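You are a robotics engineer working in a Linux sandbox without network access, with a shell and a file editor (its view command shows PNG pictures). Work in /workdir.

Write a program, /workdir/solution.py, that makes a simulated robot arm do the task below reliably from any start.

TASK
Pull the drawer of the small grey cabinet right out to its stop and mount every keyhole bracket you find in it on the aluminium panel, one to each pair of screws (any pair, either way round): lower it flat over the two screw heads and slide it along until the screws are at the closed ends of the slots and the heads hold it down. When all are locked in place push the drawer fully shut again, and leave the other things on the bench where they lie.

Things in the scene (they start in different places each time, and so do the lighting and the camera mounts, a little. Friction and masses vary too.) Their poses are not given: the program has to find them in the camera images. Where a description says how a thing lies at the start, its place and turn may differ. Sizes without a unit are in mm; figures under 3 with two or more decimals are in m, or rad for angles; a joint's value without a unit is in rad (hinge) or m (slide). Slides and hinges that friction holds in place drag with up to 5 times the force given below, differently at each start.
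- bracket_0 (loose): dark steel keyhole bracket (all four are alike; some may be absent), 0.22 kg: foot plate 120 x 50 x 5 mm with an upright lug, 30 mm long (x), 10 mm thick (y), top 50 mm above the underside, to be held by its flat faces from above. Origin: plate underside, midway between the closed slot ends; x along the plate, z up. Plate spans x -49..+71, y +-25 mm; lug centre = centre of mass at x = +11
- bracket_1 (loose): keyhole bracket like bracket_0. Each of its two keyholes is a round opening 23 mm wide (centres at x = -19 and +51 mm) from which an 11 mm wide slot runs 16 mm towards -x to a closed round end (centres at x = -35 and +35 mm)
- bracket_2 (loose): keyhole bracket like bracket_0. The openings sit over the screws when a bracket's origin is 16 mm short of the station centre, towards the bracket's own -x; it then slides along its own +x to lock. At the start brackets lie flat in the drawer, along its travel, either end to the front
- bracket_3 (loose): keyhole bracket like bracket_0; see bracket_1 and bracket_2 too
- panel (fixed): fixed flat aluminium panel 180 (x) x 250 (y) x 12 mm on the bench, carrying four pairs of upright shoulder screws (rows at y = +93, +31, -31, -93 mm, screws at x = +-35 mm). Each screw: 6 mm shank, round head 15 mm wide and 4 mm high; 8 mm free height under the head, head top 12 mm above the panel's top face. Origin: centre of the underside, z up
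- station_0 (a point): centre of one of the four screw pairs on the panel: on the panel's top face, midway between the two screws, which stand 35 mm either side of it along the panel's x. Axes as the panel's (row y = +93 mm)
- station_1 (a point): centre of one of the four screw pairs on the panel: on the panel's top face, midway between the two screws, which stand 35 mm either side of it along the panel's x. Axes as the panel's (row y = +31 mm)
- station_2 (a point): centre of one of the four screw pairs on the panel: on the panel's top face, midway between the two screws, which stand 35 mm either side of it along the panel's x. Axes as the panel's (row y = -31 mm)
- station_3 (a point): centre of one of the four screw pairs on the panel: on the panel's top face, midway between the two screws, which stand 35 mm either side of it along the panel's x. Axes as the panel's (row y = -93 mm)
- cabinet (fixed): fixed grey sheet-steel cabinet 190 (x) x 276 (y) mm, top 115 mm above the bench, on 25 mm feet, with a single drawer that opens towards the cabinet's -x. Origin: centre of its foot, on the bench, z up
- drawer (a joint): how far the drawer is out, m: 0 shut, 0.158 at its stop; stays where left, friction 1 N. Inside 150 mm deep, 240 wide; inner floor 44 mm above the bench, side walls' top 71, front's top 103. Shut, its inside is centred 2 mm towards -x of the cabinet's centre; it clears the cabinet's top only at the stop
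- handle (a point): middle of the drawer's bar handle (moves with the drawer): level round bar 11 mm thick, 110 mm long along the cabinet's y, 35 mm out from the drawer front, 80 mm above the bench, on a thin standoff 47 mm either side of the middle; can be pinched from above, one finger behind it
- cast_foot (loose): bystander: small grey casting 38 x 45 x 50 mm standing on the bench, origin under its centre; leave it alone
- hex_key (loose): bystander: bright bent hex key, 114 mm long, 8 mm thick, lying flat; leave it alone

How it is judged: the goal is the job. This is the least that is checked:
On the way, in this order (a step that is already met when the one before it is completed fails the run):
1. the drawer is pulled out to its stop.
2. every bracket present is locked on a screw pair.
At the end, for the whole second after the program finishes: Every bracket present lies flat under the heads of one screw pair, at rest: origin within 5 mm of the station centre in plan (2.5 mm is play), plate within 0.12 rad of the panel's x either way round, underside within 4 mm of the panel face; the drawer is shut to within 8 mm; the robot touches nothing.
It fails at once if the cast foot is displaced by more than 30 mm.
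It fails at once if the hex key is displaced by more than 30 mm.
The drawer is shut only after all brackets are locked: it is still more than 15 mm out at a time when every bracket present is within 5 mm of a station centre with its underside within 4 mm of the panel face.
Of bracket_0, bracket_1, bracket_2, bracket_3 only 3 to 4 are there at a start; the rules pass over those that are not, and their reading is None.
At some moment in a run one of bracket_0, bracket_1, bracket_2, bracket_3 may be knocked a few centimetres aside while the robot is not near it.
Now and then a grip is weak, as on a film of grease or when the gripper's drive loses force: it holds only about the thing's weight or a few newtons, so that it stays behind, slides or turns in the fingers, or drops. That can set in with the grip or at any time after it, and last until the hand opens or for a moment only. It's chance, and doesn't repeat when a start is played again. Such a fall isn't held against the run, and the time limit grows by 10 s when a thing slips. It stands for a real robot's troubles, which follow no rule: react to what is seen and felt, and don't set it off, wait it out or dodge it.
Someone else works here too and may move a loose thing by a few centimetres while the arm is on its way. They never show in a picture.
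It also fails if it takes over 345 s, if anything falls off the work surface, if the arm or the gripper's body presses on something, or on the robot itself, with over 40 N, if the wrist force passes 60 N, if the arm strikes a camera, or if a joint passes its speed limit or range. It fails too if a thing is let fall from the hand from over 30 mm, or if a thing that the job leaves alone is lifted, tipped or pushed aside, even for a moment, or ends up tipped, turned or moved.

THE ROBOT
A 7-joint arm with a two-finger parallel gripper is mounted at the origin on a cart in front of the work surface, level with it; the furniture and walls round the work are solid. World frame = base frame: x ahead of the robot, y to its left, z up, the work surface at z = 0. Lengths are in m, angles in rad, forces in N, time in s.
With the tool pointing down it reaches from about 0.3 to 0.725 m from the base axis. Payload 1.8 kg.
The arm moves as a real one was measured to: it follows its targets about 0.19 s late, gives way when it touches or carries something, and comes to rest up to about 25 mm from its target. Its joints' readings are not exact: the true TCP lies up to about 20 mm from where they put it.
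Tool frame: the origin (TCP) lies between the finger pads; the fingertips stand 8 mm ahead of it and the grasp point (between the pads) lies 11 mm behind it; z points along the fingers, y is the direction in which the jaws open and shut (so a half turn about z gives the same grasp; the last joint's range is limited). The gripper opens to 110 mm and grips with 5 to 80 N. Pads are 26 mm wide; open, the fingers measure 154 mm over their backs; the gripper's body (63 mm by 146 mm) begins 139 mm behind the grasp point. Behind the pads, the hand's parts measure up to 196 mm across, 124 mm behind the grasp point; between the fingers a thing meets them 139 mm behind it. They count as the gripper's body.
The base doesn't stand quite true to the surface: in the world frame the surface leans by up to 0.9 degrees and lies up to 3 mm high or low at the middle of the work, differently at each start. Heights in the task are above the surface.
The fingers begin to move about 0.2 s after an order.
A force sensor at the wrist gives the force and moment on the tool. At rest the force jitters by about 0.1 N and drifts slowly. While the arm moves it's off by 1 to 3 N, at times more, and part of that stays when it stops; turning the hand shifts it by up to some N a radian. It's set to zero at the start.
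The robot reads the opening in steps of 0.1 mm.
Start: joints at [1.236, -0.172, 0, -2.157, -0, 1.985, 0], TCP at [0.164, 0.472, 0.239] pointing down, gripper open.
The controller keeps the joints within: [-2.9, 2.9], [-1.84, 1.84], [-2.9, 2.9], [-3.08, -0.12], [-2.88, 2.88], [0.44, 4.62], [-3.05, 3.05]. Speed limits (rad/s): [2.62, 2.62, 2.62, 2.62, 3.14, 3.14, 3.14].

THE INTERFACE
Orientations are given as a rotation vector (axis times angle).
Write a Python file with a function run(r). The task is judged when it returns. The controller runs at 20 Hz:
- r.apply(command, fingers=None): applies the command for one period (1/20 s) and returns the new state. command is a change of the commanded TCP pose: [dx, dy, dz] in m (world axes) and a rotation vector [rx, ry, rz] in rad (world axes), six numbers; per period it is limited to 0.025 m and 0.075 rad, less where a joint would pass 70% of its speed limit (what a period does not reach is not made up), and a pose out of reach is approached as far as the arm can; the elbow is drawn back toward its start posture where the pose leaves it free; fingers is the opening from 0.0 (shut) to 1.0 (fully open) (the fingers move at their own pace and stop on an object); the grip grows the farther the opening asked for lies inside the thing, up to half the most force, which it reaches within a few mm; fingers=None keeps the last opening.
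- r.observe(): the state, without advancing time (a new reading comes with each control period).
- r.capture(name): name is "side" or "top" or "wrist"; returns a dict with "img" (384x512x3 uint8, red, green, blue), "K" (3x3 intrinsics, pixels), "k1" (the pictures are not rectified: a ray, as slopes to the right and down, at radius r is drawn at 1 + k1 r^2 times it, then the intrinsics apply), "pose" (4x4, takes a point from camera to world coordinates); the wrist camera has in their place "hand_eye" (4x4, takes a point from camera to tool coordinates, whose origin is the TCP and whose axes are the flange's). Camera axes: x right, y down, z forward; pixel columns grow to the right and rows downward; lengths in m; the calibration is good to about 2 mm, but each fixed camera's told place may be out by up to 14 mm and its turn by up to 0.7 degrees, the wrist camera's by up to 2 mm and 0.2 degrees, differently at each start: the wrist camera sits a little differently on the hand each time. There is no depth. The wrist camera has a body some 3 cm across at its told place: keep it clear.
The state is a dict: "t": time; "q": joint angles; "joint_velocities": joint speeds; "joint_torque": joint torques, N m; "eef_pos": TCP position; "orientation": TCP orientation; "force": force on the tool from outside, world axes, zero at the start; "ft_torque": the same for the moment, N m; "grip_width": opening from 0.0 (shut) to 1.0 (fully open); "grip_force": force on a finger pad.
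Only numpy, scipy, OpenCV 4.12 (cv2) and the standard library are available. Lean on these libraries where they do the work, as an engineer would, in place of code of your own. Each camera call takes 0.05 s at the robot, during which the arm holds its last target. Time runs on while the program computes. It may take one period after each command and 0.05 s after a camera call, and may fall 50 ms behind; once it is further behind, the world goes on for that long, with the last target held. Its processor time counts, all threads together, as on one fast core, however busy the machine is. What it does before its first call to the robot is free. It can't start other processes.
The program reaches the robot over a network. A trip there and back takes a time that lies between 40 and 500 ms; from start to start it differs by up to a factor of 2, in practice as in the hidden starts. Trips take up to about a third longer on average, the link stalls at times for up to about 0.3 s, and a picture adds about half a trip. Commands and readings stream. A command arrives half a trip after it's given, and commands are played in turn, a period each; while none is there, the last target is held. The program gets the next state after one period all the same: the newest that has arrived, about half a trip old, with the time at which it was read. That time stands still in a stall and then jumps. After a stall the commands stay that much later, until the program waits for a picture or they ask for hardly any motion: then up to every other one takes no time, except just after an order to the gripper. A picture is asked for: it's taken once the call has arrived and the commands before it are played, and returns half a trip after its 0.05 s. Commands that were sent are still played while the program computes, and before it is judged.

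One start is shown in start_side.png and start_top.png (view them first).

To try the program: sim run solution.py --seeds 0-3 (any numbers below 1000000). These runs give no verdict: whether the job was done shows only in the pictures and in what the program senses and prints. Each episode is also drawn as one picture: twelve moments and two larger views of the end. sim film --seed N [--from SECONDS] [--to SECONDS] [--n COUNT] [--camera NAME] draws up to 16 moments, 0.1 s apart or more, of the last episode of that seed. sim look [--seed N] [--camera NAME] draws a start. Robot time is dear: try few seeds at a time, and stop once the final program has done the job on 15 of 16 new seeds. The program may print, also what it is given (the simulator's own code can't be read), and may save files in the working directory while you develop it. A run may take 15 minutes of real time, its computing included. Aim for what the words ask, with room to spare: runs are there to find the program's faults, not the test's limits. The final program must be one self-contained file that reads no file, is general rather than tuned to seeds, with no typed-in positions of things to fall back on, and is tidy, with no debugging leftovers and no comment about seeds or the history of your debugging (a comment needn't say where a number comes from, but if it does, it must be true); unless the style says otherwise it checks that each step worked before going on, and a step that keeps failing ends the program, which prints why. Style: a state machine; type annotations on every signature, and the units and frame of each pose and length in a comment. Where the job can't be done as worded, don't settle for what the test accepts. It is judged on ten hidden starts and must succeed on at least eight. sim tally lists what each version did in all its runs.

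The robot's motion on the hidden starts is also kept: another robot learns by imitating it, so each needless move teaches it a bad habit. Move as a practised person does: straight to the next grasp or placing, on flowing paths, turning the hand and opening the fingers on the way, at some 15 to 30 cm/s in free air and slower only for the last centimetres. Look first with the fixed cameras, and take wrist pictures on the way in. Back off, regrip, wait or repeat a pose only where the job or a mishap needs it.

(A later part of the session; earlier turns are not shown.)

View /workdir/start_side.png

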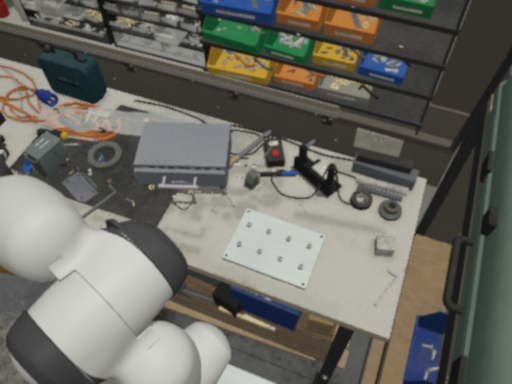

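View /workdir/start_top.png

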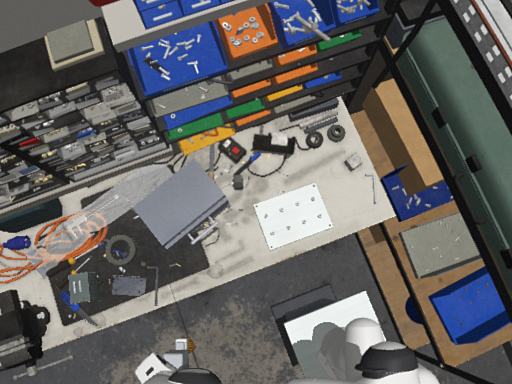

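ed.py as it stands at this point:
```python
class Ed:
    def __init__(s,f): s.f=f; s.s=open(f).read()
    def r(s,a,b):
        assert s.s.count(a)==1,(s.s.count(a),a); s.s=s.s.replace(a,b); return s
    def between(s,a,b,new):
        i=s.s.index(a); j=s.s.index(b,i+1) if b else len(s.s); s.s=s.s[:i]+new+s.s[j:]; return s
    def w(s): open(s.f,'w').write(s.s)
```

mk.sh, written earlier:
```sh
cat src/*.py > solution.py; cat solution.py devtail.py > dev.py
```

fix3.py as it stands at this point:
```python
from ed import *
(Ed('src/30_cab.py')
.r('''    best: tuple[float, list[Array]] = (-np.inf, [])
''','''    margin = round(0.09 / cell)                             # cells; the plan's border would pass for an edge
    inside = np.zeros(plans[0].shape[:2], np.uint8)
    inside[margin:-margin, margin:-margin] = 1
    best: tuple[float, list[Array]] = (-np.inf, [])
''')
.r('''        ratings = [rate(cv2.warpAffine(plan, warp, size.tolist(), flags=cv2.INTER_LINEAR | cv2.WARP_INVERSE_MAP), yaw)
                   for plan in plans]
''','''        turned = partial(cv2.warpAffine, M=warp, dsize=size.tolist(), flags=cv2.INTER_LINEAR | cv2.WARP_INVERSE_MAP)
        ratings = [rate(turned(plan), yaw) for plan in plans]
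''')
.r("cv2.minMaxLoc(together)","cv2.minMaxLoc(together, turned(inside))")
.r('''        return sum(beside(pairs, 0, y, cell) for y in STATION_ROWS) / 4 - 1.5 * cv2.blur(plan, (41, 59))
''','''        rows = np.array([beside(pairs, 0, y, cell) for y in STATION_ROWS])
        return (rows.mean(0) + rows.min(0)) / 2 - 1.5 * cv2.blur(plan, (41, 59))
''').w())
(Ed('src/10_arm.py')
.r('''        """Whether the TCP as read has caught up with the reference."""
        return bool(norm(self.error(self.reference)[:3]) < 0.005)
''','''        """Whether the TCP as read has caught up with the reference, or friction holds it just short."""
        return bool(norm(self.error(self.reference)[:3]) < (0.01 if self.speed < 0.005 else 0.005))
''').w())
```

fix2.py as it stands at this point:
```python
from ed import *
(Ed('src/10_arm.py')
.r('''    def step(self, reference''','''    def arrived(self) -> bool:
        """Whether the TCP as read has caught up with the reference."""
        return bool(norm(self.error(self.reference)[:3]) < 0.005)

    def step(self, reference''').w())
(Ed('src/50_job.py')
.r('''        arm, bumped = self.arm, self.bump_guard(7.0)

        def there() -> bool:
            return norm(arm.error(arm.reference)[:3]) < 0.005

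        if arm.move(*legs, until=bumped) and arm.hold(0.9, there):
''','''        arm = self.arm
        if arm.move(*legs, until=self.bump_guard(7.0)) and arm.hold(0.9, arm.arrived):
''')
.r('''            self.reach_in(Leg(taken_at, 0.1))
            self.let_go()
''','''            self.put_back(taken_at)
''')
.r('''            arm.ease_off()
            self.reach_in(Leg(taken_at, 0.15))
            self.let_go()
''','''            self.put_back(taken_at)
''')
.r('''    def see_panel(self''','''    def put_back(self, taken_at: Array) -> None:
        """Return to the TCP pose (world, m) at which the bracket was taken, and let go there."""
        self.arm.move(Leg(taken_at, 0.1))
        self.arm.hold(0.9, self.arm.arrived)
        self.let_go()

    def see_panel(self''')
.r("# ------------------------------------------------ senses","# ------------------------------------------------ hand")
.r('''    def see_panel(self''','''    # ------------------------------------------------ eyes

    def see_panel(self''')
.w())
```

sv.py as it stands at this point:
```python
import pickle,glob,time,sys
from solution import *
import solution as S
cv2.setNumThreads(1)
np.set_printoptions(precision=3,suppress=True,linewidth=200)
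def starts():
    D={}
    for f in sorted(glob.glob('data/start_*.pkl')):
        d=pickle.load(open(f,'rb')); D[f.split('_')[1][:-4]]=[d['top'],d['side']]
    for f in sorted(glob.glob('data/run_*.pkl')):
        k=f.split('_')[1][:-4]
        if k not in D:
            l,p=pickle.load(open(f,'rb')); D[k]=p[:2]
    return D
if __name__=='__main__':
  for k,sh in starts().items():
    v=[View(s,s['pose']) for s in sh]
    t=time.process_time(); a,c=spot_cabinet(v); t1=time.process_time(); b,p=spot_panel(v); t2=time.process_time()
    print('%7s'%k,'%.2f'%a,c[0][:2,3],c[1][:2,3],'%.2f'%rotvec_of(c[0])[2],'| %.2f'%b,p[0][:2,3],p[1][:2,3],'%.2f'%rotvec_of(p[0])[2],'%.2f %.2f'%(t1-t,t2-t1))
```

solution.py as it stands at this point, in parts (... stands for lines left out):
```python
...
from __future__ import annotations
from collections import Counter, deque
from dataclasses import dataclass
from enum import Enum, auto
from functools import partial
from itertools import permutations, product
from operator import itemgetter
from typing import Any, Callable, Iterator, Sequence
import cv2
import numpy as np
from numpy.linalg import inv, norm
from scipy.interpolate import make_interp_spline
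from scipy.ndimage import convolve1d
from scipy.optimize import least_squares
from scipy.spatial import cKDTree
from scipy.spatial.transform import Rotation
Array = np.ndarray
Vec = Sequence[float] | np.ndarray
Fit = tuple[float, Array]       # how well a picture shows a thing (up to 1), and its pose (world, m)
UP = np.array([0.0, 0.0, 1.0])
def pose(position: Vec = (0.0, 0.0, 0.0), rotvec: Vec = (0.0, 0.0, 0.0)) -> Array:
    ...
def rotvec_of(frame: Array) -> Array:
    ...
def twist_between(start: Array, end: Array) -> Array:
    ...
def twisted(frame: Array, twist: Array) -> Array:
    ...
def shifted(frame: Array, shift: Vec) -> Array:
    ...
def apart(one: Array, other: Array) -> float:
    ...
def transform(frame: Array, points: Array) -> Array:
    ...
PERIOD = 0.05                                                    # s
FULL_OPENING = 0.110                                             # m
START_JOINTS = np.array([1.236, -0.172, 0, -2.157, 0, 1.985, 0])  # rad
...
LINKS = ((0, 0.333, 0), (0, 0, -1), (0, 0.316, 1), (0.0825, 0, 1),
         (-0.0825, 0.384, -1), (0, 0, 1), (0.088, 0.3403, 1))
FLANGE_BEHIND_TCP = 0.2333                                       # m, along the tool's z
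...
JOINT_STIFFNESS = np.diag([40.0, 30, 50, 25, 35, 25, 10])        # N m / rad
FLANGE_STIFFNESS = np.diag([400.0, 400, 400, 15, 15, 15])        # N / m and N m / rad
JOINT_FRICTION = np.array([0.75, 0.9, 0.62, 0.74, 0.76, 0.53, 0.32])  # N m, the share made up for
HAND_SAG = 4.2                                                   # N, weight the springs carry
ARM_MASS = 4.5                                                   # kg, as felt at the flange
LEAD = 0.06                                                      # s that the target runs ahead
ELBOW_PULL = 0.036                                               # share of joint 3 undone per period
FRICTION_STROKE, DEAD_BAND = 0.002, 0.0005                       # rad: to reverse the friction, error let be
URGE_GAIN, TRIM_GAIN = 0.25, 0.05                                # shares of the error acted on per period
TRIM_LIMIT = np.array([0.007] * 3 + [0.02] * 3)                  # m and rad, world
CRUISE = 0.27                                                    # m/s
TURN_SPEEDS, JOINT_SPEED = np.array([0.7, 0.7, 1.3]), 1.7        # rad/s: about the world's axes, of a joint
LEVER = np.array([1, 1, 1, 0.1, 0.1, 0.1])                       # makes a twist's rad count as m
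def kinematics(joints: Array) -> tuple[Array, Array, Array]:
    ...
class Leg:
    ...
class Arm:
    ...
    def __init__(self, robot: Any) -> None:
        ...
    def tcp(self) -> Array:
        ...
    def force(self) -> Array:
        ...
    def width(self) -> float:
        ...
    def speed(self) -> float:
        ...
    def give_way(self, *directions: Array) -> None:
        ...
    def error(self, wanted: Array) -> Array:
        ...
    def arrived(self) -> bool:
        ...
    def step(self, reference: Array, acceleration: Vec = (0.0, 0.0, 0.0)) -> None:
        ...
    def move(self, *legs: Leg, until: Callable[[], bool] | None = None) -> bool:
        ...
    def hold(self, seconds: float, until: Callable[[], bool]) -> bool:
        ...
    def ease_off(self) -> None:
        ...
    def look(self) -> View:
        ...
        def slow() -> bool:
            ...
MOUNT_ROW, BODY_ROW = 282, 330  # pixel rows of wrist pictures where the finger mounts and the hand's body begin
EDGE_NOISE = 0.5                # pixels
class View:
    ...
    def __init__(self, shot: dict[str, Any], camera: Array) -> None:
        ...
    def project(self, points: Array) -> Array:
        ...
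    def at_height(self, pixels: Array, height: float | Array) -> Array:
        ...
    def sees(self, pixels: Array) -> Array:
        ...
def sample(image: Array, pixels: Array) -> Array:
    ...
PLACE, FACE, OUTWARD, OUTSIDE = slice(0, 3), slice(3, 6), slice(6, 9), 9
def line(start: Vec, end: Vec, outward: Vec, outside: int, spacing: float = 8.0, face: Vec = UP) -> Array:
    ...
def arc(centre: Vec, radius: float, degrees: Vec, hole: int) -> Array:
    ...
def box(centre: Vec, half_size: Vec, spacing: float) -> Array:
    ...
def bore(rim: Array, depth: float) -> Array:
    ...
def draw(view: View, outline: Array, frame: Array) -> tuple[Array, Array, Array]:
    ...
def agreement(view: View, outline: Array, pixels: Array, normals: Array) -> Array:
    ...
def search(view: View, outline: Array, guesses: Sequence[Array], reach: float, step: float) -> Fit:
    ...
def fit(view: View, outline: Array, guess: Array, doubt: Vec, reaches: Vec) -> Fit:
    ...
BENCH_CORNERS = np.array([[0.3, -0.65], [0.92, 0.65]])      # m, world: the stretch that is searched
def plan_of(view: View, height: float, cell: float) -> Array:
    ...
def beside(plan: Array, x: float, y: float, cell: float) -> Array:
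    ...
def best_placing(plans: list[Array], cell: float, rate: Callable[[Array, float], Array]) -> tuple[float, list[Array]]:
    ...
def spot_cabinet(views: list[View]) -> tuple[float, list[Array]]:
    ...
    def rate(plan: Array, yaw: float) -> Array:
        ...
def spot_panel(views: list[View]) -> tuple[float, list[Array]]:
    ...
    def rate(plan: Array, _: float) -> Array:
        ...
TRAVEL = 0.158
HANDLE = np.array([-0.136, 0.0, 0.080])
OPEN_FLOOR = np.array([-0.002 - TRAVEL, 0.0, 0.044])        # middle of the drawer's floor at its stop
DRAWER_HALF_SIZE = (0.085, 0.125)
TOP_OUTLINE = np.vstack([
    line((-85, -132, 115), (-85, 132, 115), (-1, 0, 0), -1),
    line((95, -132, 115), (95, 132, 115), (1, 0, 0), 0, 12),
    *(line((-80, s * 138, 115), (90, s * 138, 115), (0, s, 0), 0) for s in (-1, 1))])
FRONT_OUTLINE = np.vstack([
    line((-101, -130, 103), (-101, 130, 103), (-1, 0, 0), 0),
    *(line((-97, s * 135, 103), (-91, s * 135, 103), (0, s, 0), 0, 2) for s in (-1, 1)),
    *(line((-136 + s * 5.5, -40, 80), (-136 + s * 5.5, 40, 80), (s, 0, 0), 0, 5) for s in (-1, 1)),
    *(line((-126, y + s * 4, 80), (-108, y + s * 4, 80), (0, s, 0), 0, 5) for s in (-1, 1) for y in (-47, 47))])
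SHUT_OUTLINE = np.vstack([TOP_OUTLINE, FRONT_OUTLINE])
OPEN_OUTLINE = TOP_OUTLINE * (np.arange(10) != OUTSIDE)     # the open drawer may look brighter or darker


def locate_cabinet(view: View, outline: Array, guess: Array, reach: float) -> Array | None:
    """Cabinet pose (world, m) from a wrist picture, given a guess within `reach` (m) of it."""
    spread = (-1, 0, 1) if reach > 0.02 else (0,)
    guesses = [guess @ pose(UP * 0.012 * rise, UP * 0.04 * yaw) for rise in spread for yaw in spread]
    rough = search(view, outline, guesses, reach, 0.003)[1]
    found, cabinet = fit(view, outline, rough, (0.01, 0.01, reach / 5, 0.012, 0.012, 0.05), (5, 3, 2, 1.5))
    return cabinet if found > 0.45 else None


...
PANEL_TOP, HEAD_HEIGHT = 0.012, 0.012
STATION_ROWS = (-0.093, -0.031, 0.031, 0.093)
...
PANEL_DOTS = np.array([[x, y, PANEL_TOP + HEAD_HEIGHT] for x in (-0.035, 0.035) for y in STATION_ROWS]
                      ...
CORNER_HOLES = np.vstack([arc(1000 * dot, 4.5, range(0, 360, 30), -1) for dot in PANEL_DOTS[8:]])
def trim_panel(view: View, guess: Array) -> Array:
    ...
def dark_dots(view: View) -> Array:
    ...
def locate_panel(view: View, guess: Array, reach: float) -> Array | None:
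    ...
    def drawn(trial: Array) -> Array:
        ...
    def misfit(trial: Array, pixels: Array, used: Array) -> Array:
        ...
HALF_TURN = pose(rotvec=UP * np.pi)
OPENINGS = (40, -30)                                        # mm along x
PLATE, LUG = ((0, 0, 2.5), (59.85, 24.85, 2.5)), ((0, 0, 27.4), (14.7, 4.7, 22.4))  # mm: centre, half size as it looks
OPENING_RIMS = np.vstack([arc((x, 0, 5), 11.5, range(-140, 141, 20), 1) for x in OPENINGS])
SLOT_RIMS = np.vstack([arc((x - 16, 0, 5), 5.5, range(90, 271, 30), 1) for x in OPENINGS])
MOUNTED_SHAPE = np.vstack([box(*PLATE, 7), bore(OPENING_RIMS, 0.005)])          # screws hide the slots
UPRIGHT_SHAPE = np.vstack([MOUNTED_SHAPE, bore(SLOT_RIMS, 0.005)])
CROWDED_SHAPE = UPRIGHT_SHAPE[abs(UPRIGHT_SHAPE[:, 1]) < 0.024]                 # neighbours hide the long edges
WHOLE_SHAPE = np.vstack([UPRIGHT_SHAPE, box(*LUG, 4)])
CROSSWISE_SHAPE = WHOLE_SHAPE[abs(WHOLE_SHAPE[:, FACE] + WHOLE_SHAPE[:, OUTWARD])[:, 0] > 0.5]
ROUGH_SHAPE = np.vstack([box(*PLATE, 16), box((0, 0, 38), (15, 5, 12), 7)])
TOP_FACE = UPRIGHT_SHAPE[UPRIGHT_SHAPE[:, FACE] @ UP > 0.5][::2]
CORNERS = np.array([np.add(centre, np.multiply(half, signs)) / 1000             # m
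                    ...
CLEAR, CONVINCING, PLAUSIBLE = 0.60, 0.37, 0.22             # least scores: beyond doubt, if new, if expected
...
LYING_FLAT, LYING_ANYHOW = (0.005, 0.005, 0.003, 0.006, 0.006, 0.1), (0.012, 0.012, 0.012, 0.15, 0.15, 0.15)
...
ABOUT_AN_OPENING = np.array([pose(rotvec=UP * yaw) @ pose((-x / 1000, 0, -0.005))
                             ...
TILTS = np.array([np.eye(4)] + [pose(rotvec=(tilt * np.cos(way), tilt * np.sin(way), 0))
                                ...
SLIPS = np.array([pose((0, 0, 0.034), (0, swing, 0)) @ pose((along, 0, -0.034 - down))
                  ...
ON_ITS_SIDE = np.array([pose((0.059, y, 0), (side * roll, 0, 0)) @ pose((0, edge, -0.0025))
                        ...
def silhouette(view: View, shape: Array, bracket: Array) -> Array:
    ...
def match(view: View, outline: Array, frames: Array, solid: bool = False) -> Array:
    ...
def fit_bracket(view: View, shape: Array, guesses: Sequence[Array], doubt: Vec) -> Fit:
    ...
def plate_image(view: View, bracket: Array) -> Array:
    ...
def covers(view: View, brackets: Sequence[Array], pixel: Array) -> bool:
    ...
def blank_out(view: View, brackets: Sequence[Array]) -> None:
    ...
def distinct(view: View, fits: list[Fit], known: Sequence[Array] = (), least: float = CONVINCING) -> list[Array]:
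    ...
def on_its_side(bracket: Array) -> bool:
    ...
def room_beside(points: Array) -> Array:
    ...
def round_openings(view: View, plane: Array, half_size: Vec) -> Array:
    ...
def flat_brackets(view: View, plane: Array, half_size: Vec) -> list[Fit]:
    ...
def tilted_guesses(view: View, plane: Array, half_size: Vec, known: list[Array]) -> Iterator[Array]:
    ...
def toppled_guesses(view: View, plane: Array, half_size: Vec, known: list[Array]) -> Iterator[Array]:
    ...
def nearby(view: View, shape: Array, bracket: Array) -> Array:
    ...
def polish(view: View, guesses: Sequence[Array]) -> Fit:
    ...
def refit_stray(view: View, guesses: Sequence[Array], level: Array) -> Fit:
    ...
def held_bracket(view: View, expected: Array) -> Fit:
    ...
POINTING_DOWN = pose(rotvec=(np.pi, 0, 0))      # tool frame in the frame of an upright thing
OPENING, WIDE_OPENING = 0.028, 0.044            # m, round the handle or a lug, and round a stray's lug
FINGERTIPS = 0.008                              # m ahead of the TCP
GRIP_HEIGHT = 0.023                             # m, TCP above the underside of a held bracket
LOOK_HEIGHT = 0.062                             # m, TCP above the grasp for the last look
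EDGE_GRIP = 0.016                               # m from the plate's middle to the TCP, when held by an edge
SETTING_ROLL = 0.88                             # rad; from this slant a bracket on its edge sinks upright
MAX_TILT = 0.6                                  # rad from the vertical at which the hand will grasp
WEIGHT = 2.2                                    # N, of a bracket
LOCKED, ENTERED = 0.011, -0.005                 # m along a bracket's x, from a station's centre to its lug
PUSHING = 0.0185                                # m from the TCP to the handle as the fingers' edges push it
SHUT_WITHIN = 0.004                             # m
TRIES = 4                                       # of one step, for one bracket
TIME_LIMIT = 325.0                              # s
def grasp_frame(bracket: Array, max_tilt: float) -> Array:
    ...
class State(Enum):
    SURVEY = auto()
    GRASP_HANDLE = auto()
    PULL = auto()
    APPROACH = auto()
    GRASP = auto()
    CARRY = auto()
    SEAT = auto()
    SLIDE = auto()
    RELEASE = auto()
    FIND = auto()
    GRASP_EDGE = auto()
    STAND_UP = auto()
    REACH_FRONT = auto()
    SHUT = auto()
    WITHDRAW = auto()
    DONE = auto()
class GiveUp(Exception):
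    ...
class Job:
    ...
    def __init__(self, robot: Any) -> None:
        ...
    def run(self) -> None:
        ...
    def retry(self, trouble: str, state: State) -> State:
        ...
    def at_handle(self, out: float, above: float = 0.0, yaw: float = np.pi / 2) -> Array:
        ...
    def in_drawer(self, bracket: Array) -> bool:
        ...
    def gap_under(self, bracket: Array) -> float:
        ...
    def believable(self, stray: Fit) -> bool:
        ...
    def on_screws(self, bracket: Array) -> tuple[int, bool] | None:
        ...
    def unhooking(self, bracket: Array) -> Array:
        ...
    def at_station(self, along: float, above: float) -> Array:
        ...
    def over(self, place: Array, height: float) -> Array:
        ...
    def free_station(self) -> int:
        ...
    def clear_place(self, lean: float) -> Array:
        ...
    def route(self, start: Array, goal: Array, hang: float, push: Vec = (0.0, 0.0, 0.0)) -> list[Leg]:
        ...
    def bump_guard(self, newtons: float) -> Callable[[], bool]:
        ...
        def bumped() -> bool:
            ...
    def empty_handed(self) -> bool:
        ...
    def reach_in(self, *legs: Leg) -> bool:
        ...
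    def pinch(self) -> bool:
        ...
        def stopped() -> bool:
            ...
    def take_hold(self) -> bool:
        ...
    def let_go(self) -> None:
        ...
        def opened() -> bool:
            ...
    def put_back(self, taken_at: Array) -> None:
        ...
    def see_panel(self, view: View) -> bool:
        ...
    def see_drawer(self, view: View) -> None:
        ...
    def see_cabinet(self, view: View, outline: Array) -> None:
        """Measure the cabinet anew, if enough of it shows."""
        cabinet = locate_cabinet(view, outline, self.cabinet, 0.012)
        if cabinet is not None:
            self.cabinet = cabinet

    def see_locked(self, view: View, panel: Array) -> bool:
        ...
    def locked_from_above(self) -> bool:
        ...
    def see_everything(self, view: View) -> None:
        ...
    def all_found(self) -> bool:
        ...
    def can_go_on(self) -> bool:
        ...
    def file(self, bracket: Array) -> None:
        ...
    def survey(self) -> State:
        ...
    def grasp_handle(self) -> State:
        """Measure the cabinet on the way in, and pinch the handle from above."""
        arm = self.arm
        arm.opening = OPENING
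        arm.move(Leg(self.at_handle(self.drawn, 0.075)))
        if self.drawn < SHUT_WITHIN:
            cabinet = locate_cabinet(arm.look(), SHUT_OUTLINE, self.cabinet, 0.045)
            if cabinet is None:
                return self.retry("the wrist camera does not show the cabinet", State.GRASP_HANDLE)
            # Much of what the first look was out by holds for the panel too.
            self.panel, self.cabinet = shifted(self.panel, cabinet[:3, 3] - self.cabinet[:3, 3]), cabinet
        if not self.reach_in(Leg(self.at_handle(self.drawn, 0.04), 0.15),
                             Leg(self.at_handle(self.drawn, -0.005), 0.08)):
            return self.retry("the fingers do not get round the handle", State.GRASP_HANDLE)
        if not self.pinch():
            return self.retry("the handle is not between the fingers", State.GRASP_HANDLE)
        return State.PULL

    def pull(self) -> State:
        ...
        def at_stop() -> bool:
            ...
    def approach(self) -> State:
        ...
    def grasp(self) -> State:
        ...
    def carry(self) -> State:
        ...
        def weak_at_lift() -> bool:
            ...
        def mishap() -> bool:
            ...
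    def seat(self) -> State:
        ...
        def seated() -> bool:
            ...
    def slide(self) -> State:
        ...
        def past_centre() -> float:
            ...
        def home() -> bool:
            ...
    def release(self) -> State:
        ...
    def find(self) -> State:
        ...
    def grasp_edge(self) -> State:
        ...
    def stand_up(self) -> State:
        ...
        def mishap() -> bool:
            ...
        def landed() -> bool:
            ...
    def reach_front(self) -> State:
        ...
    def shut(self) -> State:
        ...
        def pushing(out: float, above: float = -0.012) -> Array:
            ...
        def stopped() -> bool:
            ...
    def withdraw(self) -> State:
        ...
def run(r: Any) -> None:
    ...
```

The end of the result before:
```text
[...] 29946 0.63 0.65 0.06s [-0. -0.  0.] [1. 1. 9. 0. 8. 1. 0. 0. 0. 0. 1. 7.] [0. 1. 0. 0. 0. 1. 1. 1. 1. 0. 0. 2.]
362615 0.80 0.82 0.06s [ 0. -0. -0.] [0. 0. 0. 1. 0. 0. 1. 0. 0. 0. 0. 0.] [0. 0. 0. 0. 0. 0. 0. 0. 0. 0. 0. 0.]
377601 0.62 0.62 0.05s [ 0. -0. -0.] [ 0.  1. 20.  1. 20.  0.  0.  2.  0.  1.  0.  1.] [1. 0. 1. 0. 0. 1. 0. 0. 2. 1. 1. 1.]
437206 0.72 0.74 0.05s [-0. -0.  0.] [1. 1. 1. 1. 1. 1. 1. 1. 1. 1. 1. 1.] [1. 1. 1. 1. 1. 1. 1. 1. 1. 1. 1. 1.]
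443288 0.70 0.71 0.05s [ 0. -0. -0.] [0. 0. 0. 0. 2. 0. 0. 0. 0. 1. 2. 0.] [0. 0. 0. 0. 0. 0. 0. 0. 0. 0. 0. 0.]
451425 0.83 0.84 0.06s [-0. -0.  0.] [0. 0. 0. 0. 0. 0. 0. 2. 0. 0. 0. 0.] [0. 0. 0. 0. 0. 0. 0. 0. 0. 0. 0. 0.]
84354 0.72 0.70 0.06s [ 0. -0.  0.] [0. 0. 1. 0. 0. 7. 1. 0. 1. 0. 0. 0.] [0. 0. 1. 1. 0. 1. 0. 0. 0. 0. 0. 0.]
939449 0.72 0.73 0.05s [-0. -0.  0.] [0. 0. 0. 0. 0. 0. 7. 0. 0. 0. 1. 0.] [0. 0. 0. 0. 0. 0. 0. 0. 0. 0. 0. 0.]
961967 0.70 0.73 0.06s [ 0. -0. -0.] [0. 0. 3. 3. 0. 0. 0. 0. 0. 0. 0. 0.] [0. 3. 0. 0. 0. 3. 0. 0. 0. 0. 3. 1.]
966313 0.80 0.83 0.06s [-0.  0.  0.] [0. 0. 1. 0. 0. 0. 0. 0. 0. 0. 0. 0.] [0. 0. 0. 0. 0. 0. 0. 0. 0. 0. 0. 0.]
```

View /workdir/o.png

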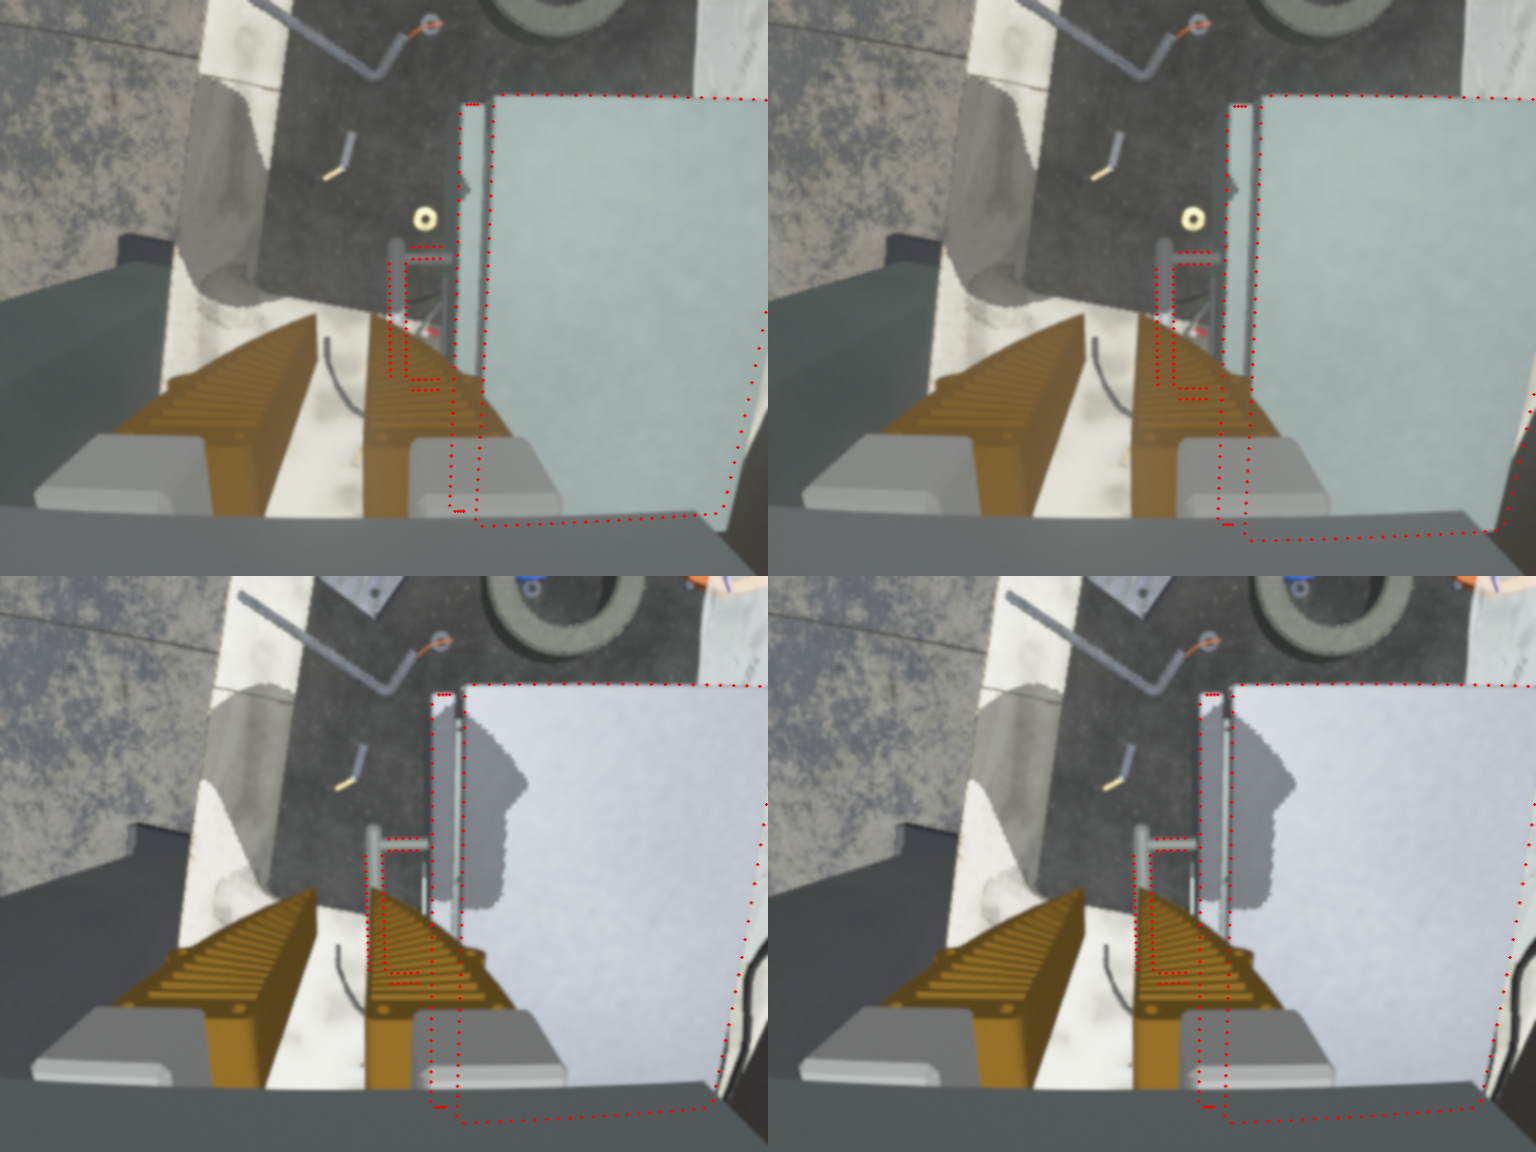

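```bash
cd /workdir && cat > fix4.py <<'EOF'
from ed import *
(Ed('src/30_cab.py')
.between('def locate_cabinet(',None,'''def locate_cabinet(view: View, outline: Array, guess: Array) -> Array | None:
    """Cabinet pose (world, m) from a wrist picture, given a guess (world, m) within a cm of it."""
    rough = search(view, outline, [guess], 0.012, 0.003)[1]
    found, cabinet = fit(view, outline, rough, (0.01, 0.01, 0.0024, 0.012, 0.012, 0.05), (5, 3, 2, 1.5))
    return cabinet if found > 0.45 else None


def seek_cabinet(view: View, guess: Array) -> Array | None:
    """As `locate_cabinet` with the drawer shut, given a guess that may be some cm out, in height too."""
    def around(frame: Array, rises: Vec) -> list[Array]:
        return [frame @ pose(UP * rise, UP * yaw) for rise in rises for yaw in (-0.035, 0, 0.035)]  # m and rad

    rough, fits = search(view, SHUT_OUTLINE, around(guess, (-0.015, 0, 0.015)), 0.055, 0.003)[1], []
    for rise in np.linspace(-0.02, 0.02, 7):
        closer = search(view, SHUT_OUTLINE, around(rough, [rise]), 0.02, 0.002)[1]
        fits.append(fit(view, SHUT_OUTLINE, closer, (0.01, 0.01, 0.009, 0.012, 0.012, 0.05), (5, 3, 2, 1.5)))
    found, cabinet = max(fits, key=itemgetter(0))
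    return cabinet if found > 0.45 else None
''').w())
(Ed('src/50_job.py')
.r("locate_cabinet(view, outline, self.cabinet, 0.012)","locate_cabinet(view, outline, self.cabinet)")
.r("locate_cabinet(arm.look(), SHUT_OUTLINE, self.cabinet, 0.045)","seek_cabinet(arm.look(), self.cabinet)")
.r("        arm.move(Leg(self.at_handle(self.drawn, 0.075)))\n","        arm.move(Leg(self.at_handle(self.drawn - 0.012, 0.08)))             # the top's far edge shows from here\n")
.w())
EOF
python3 fix4.py; sh mk.sh; awk 'length>120' solution.py; cat > sv5.py <<'EOF'
from sv import *
np.set_printoptions(precision=0)
rng=np.random.default_rng(1)
def V(x): return View(x,pose(x['s']['eef_pos'],x['s']['orientation'])@x['hand_eye'])
A=[]
for f in sorted(glob.glob('data/run_*.pkl')):
    l,p=pickle.load(open(f,'rb'))
    x=p[2]; v=V(x); c=seek_cabinet(v,x['job']['cabinet'])
    for i in range(12):
        a=i*np.pi/6; c2=seek_cabinet(v,c@pose((.04*np.cos(a),.04*np.sin(a),rng.uniform(-.02,.02)),UP*rng.uniform(-.06,.06)))
        A.append(99 if c2 is None else norm(transform(c2,HANDLE)-transform(c,HANDLE))*1e3)
print(len(A),np.sort(A)[-20:])
EOF
python3 sv5.py
```

```text
228 [ 4.  5.  6.  6.  6.  6.  6.  6.  6.  6.  6.  7.  7.  7.  8. 10. 11. 11. 15. 52.]
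```

```bash
cd /workdir && cat > sv6.py <<'EOF'
from sv import *
np.set_printoptions(precision=0)
def V(x): return View(x,pose(x['s']['eef_pos'],x['s']['orientation'])@x['hand_eye'])
def around(frame, rises): return [frame @ pose(UP * rise, UP * yaw) for rise in rises for yaw in (-0.035, 0, 0.035)]
def seek(view,guess,mode):
    o=SHUT_OUTLINE
    if mode&2:
        G=[g for x,y in product((-.025,.025),repeat=2) for g in around(guess@pose((x,y,0)),(-.015,0,.015))]
        rough=search(view,o,G,.027,.003)[1]
    else: rough= search(view, o, around(guess, (-0.015, 0, 0.015)), 0.055, 0.003)[1]
    fits=[]
    for rise in np.linspace(-0.02, 0.02, 7):
        closer = search(view, o, around(rough, [rise]), 0.02, 0.002)[1]
        s,c=fit(view, o, closer, (0.01, 0.01, 0.009, 0.012, 0.012, 0.05), (5, 3, 2, 1.5))
        if mode&1: s*=match(view,o,c[None])[0]
        fits.append((s,c))
    return max(fits,key=itemgetter(0))
P=[(f[9:-4],pickle.load(open(f,'rb'))[1][2]) for f in sorted(glob.glob('data/run_*.pkl'))]
for mode in range(4):
  A=[];rng=np.random.default_rng(1); t=time.process_time()
  for k,x in P:
    v=V(x); s,c=seek(v,x['job']['cabinet'],mode)
    for i in range(12):
        a=i*np.pi/6; d=np.array((.04*np.cos(a),.04*np.sin(a),rng.uniform(-.02,.02))); s2,c2=seek(v,c@pose(d,UP*rng.uniform(-.06,.06)),mode)
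        e=(transform(inv(c)@c2,HANDLE)-HANDLE)*1e3; A.append(norm(e))
        if norm(e)>7: print('  ',k,d*1e3,e,'%.2f %.2f'%(s,s2))
  print(mode,np.sort(A)[-20:],(time.process_time()-t)/13/len(P))
EOF
python3 sv6.py
```

```text
   120507 [ 0. 40. 13.] [ 0.  8. -1.] 0.84 0.60
   254823 [ -0. -40.  20.] [-9. -9. 50.] 0.81 0.65
   377601 [40.  0. 13.] [ 1.  2. -7.] 0.62 0.61
   437206 [ 0. 40.  6.] [ 0. 15. -1.] 0.74 0.54
   961967 [35. 20. 19.] [  1.   2. -10.] 0.73 0.75
   961967 [  0.  40. -16.] [  1.   2. -10.] 0.73 0.75
   961967 [ 35. -20.  -9.] [  2.   2. -10.] 0.73 0.77
0 [ 4.  5.  6.  6.  6.  6.  6.  6.  6.  6.  6.  7.  7.  7.  8. 10. 11. 11. 15. 52.] 0.0659750044331984
   120507 [ 0. 40. 13.] [ 0.  8. -1.] 0.62 0.33
   254823 [ -0. -40.  20.] [-3. -4. 19.] 0.60 0.38
   437206 [ 0. 40.  6.] [ 0. 15. -1.] 0.57 0.26
1 [ 3.  3.  3.  3.  3.  3.  5.  6.  6.  6.  6.  6.  6.  6.  6.  7.  7.  8. 15. 20.] 0.06382379294736844
   961967 [  0.  40. -16.] [  1.   2. -10.] 0.73 0.77
2 [ 4.  4.  4.  5.  6.  6.  6.  6.  6.  6.  6.  6.  6.  6.  6.  6.  6.  6.  7. 11.] 0.06489173639271255
3 [4. 4. 4. 4. 5. 6. 6. 6. 6. 6. 6. 6. 6. 6. 6. 6. 6. 6. 6. 7.] 0.06525570187449392
```

```bash
cd /workdir && cat > fix5.py <<'EOF'
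from ed import *
(Ed('src/30_cab.py')
.between('    rough, fits = search(view, SHUT_OUTLINE',None,'''    guesses = [frame for x, y in product((-0.025, 0.025), repeat=2)
               for frame in around(guess @ pose((x, y, 0)), (-0.015, 0, 0.015))]
    rough, fits = search(view, SHUT_OUTLINE, guesses, 0.027, 0.003)[1], []
    for rise in np.linspace(-0.02, 0.02, 7):
        closer = search(view, SHUT_OUTLINE, around(rough, [rise]), 0.02, 0.002)[1]
        found, cabinet = fit(view, SHUT_OUTLINE, closer, (0.01, 0.01, 0.009, 0.012, 0.012, 0.05), (5, 3, 2, 1.5))
        if found > 0.45:
            fits.append((found * match(view, SHUT_OUTLINE, cabinet[None])[0], cabinet))
    return max(fits, key=itemgetter(0))[1] if fits else None
''').w())
EOF
python3 fix5.py; sh mk.sh; awk 'length>120' solution.py; python3 sv5.py; sim run solution.py --seeds 200-203
```

```text
228 [4. 4. 4. 4. 5. 6. 6. 6. 6. 6. 6. 6. 6. 6. 6. 6. 6. 6. 6. 7.]
seed 200: ran (49.92 s, 0.51 s of it while the program computed)
  peaks (forces smoothed over 0.04 s; joint_speed as a share of its limit): {'wrist_N': 15.27, 'joint_speed': 0.38}
  printed:
    13.2 s: the grip went weak
    done: 3 brackets locked, drawer shut
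seed 201: ran (57.57 s, 0.68 s of it while the program computed)
  peaks (forces smoothed over 0.04 s; joint_speed as a share of its limit): {'wrist_N': 14.92, 'joint_speed': 0.36}; upsets: ['bracket_2 knocked at 13.8 s']
  printed:
    done: 4 brackets locked, drawer shut
seed 202: ran (54.27 s, 0.57 s of it while the program computed)
  peaks (forces smoothed over 0.04 s; joint_speed as a share of its limit): {'wrist_N': 14.59, 'joint_speed': 0.36}; upsets: ['bracket_0 knocked at 33.7 s']
  printed:
    done: 4 brackets locked, drawer shut
seed 203: ran (60.91 s, 1.84 s of it while the program computed)
  peaks (forces smoothed over 0.04 s; joint_speed as a share of its limit): {'wrist_N': 15.18, 'joint_speed': 0.36}; upsets: ['bracket_3 knocked at 20.3 s']
  printed:
    50.2 s: the openings did not go over the screw heads
    done: 4 brackets locked, drawer shut
seed 200 drawn, picture: /workdir/pics/film_83_200.png
seed 201 drawn, picture: /workdir/pics/film_83_201.png
seed 202 drawn, picture: /workdir/pics/film_83_202.png
seed 203 drawn, picture: /workdir/pics/film_83_203.png
4 run
```

```bash
cd /workdir && sim film --seed 203 --from 43 --to 54 --n 16 --camera wrist
```

View /workdir/pics/film_83_203.png

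```text
picture: /workdir/pics/part_3_203.png
```

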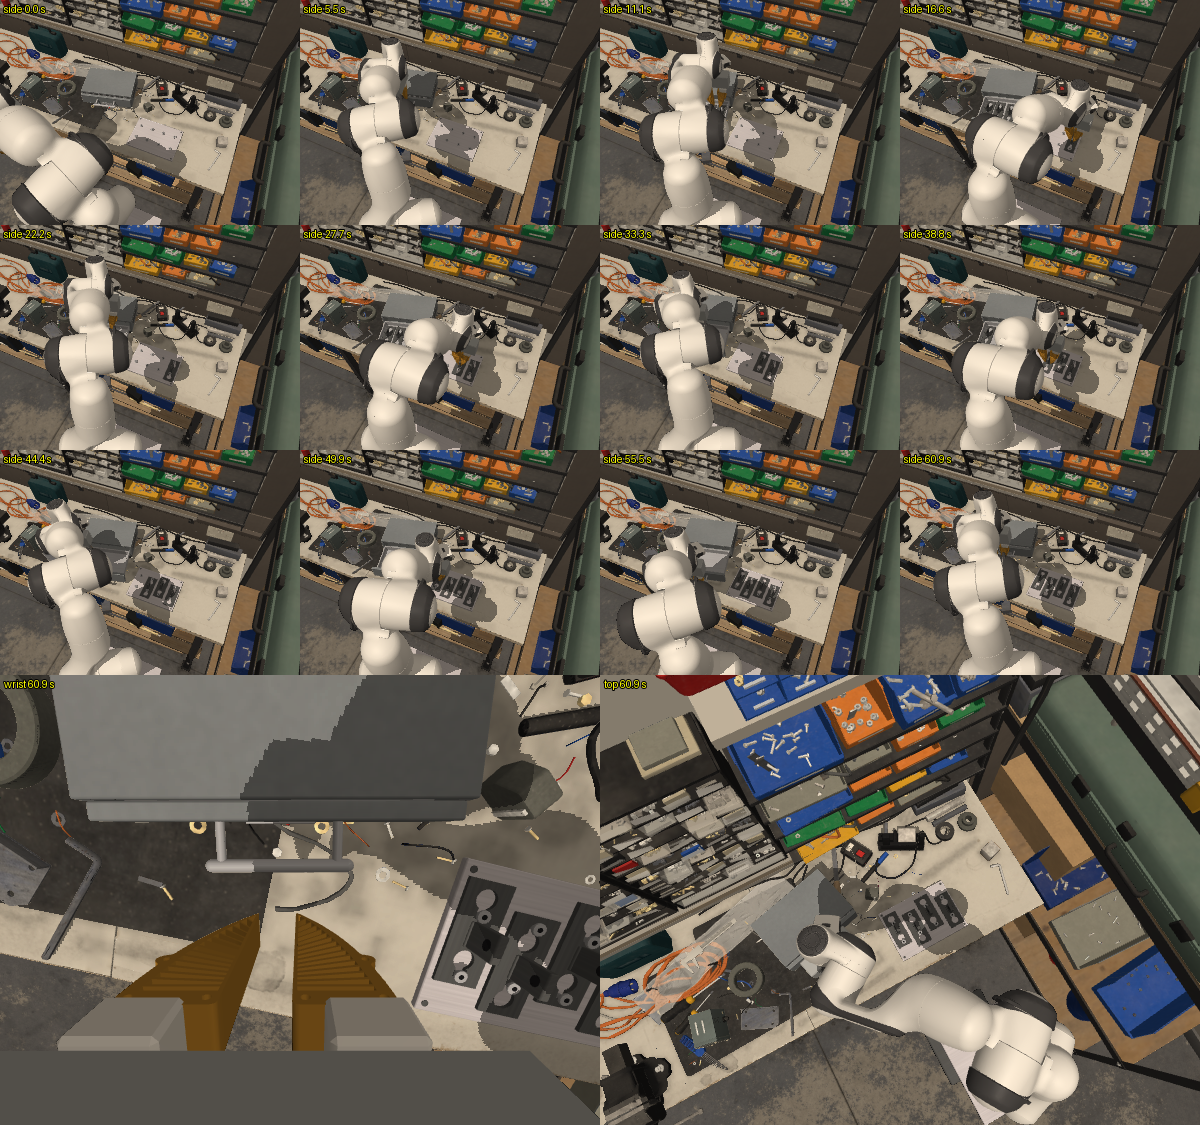

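View /workdir/pics/part_3_203.png

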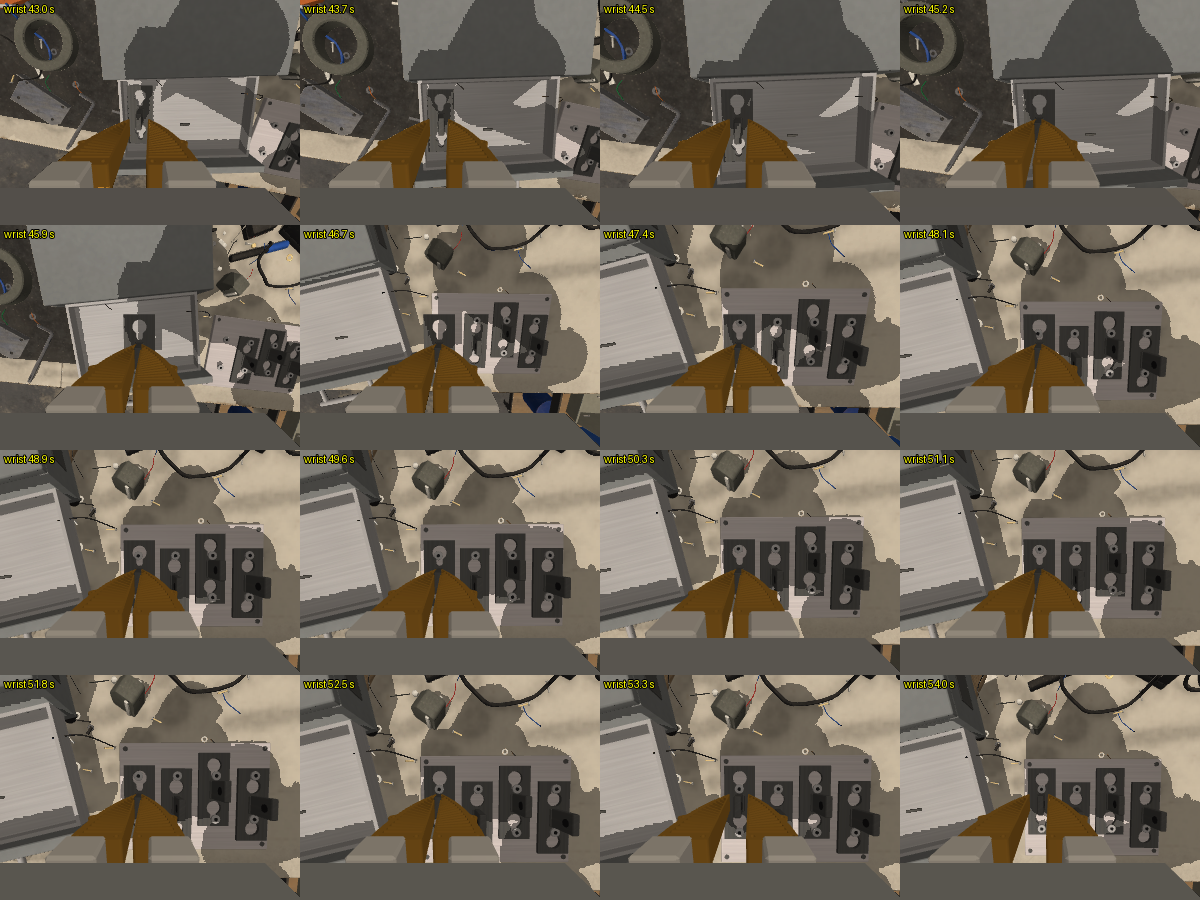

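```bash
cd /workdir && sim run dev.py --seeds 203; cat stats.py sh.py
```

```text
seed 203: ran (58.16 s, 1.78 s of it while the program computed)
  peaks (forces smoothed over 0.04 s; joint_speed as a share of its limit): {'wrist_N': 15.26, 'joint_speed': 0.35}; upsets: ['bracket_3 knocked at 20.3 s']
  printed:
    8.8 pull drawn 155.3 loose 4 cab moved [  9.2 -15.7  10.7 -15.1  19.3  33.5]
    18.6 st 0 held 0.85 [ 1.5 -1.2 -0.8] 0.00 pan [-6.8 -2.1 -3.6] at heads [-1.4  1.6] low 1.3 home True [1.7 0.4 1.2]
    28.9 st 1 held 0.84 [-1.7  1.2 -0.1] 0.00 pan [1.8 1.9 1.4] at heads [-0.2  0.7] low 2.8 home True [ 2.1  0.6 -1.1]
    38.5 st 2 held 0.85 [ 2.4 -1.2  0.1] -0.00 pan [2.  1.3 0.4] at heads [-1.3  0.3] low 0.4 home True [ 2.9 -0.6 -1.2]
    50.0 st 3 held 0.82 [-3.8  1.5 -4.5] 0.11 pan [1.8 1.1 0.3] at heads [-0.9  0.2] low 2.6 home True [ 1.9 -0.3  0.1]
          locked 0:[ 1.6 -1.9 -0.6] 1:[ 1.5  0.8 -0.6] 2:[ 1.6  0.1 -0.2] 3:[ 1.5 -1.4 -0.4] loose 0 of 4
    56.1 shut drawn -1.0 loose 0
          locked 0:[ 1.4 -1.5 -0.9] 1:[ 1.7  1.1 -0.7] 2:[ 1.4  0.3 -0.5] 3:[ 1.3 -1.5 -0.9] loose 0 of 4
    done: 4 brackets locked, drawer shut
    data/run_942669.pkl
seed 203 drawn, picture: /workdir/pics/film_84_203.png
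1 run
from rp import *
# score margins over recorded pictures
D=[];L={'seat':[],'release':[],'reach_front':[],'shut':[]}
fb=S.fit_bracket
for f in sys.argv[1:]:
    log,pics=pickle.load(open(f,'rb'))
    for i,c in enumerate(pics):
        j,v=restore(c)
        if c['tag']=='pull' or c['tag']=='approach' and S.apart(j.arm.tcp,j.cabinet@S.pose(S.OPEN_FLOOR))<.11:
            if c['tag']!='pull': j.see_cabinet(v,S.OPEN_OUTLINE)
            F=S.flat_brackets(v,j.cabinet@S.pose(S.OPEN_FLOOR),S.DRAWER_HALF_SIZE); K=S.distinct(v,F,least=0)
            sc=[s for B in K for s,b in F if b is B]+[0]*5; n=pics[-1]['job']['count']-len(j.locked); D.append((round(sc[n-1],2),round(sc[n],2),f[-10:-4],i))
        if c['tag'] in('seat','release') or c['tag'] in L and c['name']=='top':
            if c['name']!='top' and not j.see_panel(v): print('no panel',f,i)
            P=j.panel_from_top if c['name']=='top' else j.panel
            for k,l in j.locked.items():
                e=P@l; vis=v.sees(v.project(S.transform(e,S.TOP_FACE[:,:3]))).mean()
                L[c['tag']].append((round(fb(v,S.MOUNTED_SHAPE,(e,S.nearby(v,S.MOUNTED_SHAPE,e)),S.LYING_FLAT)[0],2),round(float(vis),2),f[-10:-4],i,k))
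print(len(D),'weakest true',sorted(D)[:10]); print('strongest false',sorted(D,key=lambda d:-d[1])[:5])
for k in L: print(k,len(L[k]),sorted(L[k])[:5],np.median([l[0] for l in L[k]]),min(l[1] for l in L[k]))
from ut import *
import solution as S,sys
log,pics=pickle.load(open(sys.argv[1],'rb'))
print([(i,c['tag'],round(c['s']['t'],1)) for i,c in enumerate(pics)])
ims=[]
for i in map(int,sys.argv[2].split(',')):
    c=pics[i]; j=pics[min(i+1,len(pics)-1)]['job']; v=S.View(c,tool(c['s'])@c['hand_eye'] if 'hand_eye' in c else c['pose']); it=[]
    if c['tag']=='seat':
        s,B=S.held_bracket(v,tool(c['s'])@c['job']['held']); it=[(S.silhouette(v,S.WHOLE_SHAPE,B),B),(S.PANEL_DOTS,j['panel'])]
    elif c['tag']=='release': it=[(S.silhouette(v,S.MOUNTED_SHAPE,j['panel']@L),j['panel']@L) for L in j['locked'].values()]+[(S.PANEL_DOTS,j['panel'])]
    elif c['tag'] in('shut','grasp_handle'): it=[(S.SHUT_OUTLINE,j['cabinet'])]
    else: it=[(S.silhouette(v,S.WHOLE_SHAPE,B),B) for B in j['loose']+[j['target']]]+[(S.OPEN_OUTLINE,j['cabinet'])]
    im=(overlay(S,v,it,3,(70,70,390,310),1.4) if len(sys.argv)<4 else overlay(S,v,it,2,(0,0,512,340),1.4)).copy(); cv2.putText(im,'%d %s %.1f'%(i,c['tag'],c['s']['t']),(5,25),0,.8,(255,255,0),2); ims.append(im)
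if len(ims)%2: ims.append(0*ims[0])
save('o.png',np.vstack([np.hstack(ims[i:i+2]) for i in range(0,len(ims),2)]))
```

```bash
cd /workdir && python3 stats.py data/run_942669.pkl; cat rp.py; python3 - <<'EOF'
from rp import *
import time
log,pics=pickle.load(open('data/run_942669.pkl','rb'))
np.set_printoptions(precision=2,suppress=True,linewidth=200)
for i,c in enumerate(pics):
    k=c['k']; print(i,c['tag'],'%.1f'%c['s']['t'],'gap %.2f'%(log[min(k,len(log)-1)]['t']-c['s']['t']),end=' ')
    j,v=restore(c)
    if c['tag']=='seat':
        e=j.arm.tcp@j.held
        firm = S.fit_bracket(v, S.UPRIGHT_SHAPE, [e], (0.003, 0.002, 0.001, 0.004, 0.006, 0.01)); h=S.held_bracket(v,e)
        print('firm %.2f'%firm[0],(S.inv(e)@firm[1])[:3,3]*1e3,'chosen %.2f'%h[0],(S.inv(e)@h[1])[:3,3]*1e3, 'held',j.held[:3,3]*1e3,S.rotvec_of(S.inv(e)@h[1]),end='')
    if c['tag'] in('pull','approach'):
        if c['tag']!='pull': j.see_cabinet(v,S.OPEN_OUTLINE)
        F=S.flat_brackets(v,j.cabinet@S.pose(S.OPEN_FLOOR),S.DRAWER_HALF_SIZE)
        print([(round(s,2),((S.inv(j.cabinet@S.pose(S.OPEN_FLOOR))@b)[:3,3]*1e3).round().tolist()) for s,b in F],end='')
    print()
EOF
```

```text
5 weakest true [(0.37, 0.04, '942669', 10), (0.44, 0, '942669', 4), (0.44, 0, '942669', 6), (0.46, 0, '942669', 8), (0.58, 0, '942669', 3)]
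strongest false [(0.37, 0.04, '942669', 10), (0.58, 0, '942669', 3), (0.44, 0, '942669', 4), (0.44, 0, '942669', 6), (0.46, 0, '942669', 8)]
seat 6 [(0.78, 0.76, '942669', 7, 0), (0.78, 0.76, '942669', 11, 2), (0.8, 0.85, '942669', 9, 1), (0.84, 1.0, '942669', 11, 1), (0.85, 0.98, '942669', 9, 0)] 0.8200000000000001 0.76
release 4 [(0.79, 0.65, '942669', 12, 3), (0.85, 0.46, '942669', 12, 2), (0.86, 0.96, '942669', 12, 1), (0.86, 1.0, '942669', 12, 0)] 0.855 0.46
reach_front 4 [(0.75, 1.0, '942669', 13, 0), (0.75, 1.0, '942669', 13, 2), (0.8, 1.0, '942669', 13, 1), (0.8, 1.0, '942669', 13, 3)] 0.775 1.0
shut 4 [(0.75, 1.0, '942669', 15, 2), (0.78, 1.0, '942669', 15, 0), (0.8, 1.0, '942669', 15, 3), (0.82, 1.0, '942669', 15, 1)] 0.79 1.0
from ut import *
import solution as S,sys,time,types,copy
cv2.setNumThreads(1)
def restore(c):
    j=S.Job.__new__(S.Job); j.__dict__.update(copy.deepcopy(c['job'])); j.arm=types.SimpleNamespace(tcp=tool(c['s']),reference=tool(c['s']))
    return j,S.View(c,tool(c['s'])@c['hand_eye'] if 'hand_eye' in c else c['pose'])
if __name__=='__main__':
 for a in sys.argv[1:]:
  f,ii=a.split(':'); log,pics=pickle.load(open(f,'rb'))
  for i in map(int,ii.split(',')):
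    j,v=restore(pics[i]); t=time.process_time(); j.see_everything(v)
    print(f,i,'%.2fs'%(time.process_time()-t),j.panel_measured,len(j.locked),j.count,*['| %s tilt %d low %d'%((B[:2,3]*1e3).round(),np.degrees(np.arccos(B[2,2])),1e3*S.transform(np.linalg.inv(j.panel)@B,S.CORNERS)[:,2].min()) for B in j.loose])
0 survey 0.2 gap 0.73 
1 survey 0.4 gap 0.49 
2 grasp_handle 3.5 gap 0.08 
3 pull 8.8 gap 0.10 [(0.68, [2.0, 37.0, -1.0]), (0.68, [3.0, -82.0, -1.0]), (0.58, [2.0, 94.0, 0.0]), (0.68, [-1.0, -24.0, -1.0]), (0.67, [-1.0, -24.0, -1.0]), (0.57, [2.0, 94.0, 0.0]), (0.67, [2.0, 37.0, -1.0])]
4 approach 11.2 gap 0.10 [(0.49, [4.0, -35.0, -0.0]), (0.49, [5.0, -91.0, -5.0]), (0.44, [7.0, 85.0, -5.0]), (0.43, [7.0, 85.0, -5.0]), (0.48, [7.0, 26.0, -2.0]), (0.52, [7.0, 25.0, -1.0])]
5 seat 15.5 gap 0.05 firm 0.85 [ 1.54 -1.21 -0.8 ] chosen 0.85 [ 1.54 -1.21 -0.8 ] held [-0.06  0.   22.2 ] [-0.  0.  0.]
6 approach 21.8 gap 0.12 [(0.42, [1.0, -34.0, 1.0]), (0.5, [4.0, 87.0, 1.0]), (0.51, [4.0, 87.0, 1.0]), (0.55, [5.0, 28.0, 5.0]), (0.44, [1.0, -32.0, -0.0])]
7 seat 26.5 gap 0.05 firm 0.84 [-1.71  1.18 -0.05] chosen 0.84 [-1.71  1.18 -0.05] held [-0.39  0.   21.9 ] [0. 0. 0.]
8 approach 31.7 gap 0.05 [(0.46, [3.0, 87.0, 6.0]), (0.44, [3.0, 30.0, -0.0]), (0.46, [3.0, 31.0, -1.0])]
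9 seat 36.0 gap 0.05 firm 0.85 [ 2.45 -1.16  0.07] chosen 0.85 [ 2.45 -1.16  0.07] held [ 0.19  0.   22.24] [-0. -0.  0.]
10 approach 41.6 gap 1.16 [(0.37, [3.0, 89.0, 1.0]), (0.36, [3.0, 89.0, 2.0]), (0.04, [-4.0, -108.0, 2.0])]
11 seat 47.1 gap 0.05 firm 0.54 [-3.    1.24 -1.27] chosen 0.82 [-3.78  1.49 -4.5 ] held [-0.34  0.   22.88] [ 0.    0.11 -0.  ]
12 release 50.0 gap 0.05 
13 reach_front 52.5 gap 0.05 
14 shut 56.1 gap -0.25 
15 shut 56.3 gap -0.48 
16 end 56.6 gap -0.72 
17 end 56.8 gap -0.96
```

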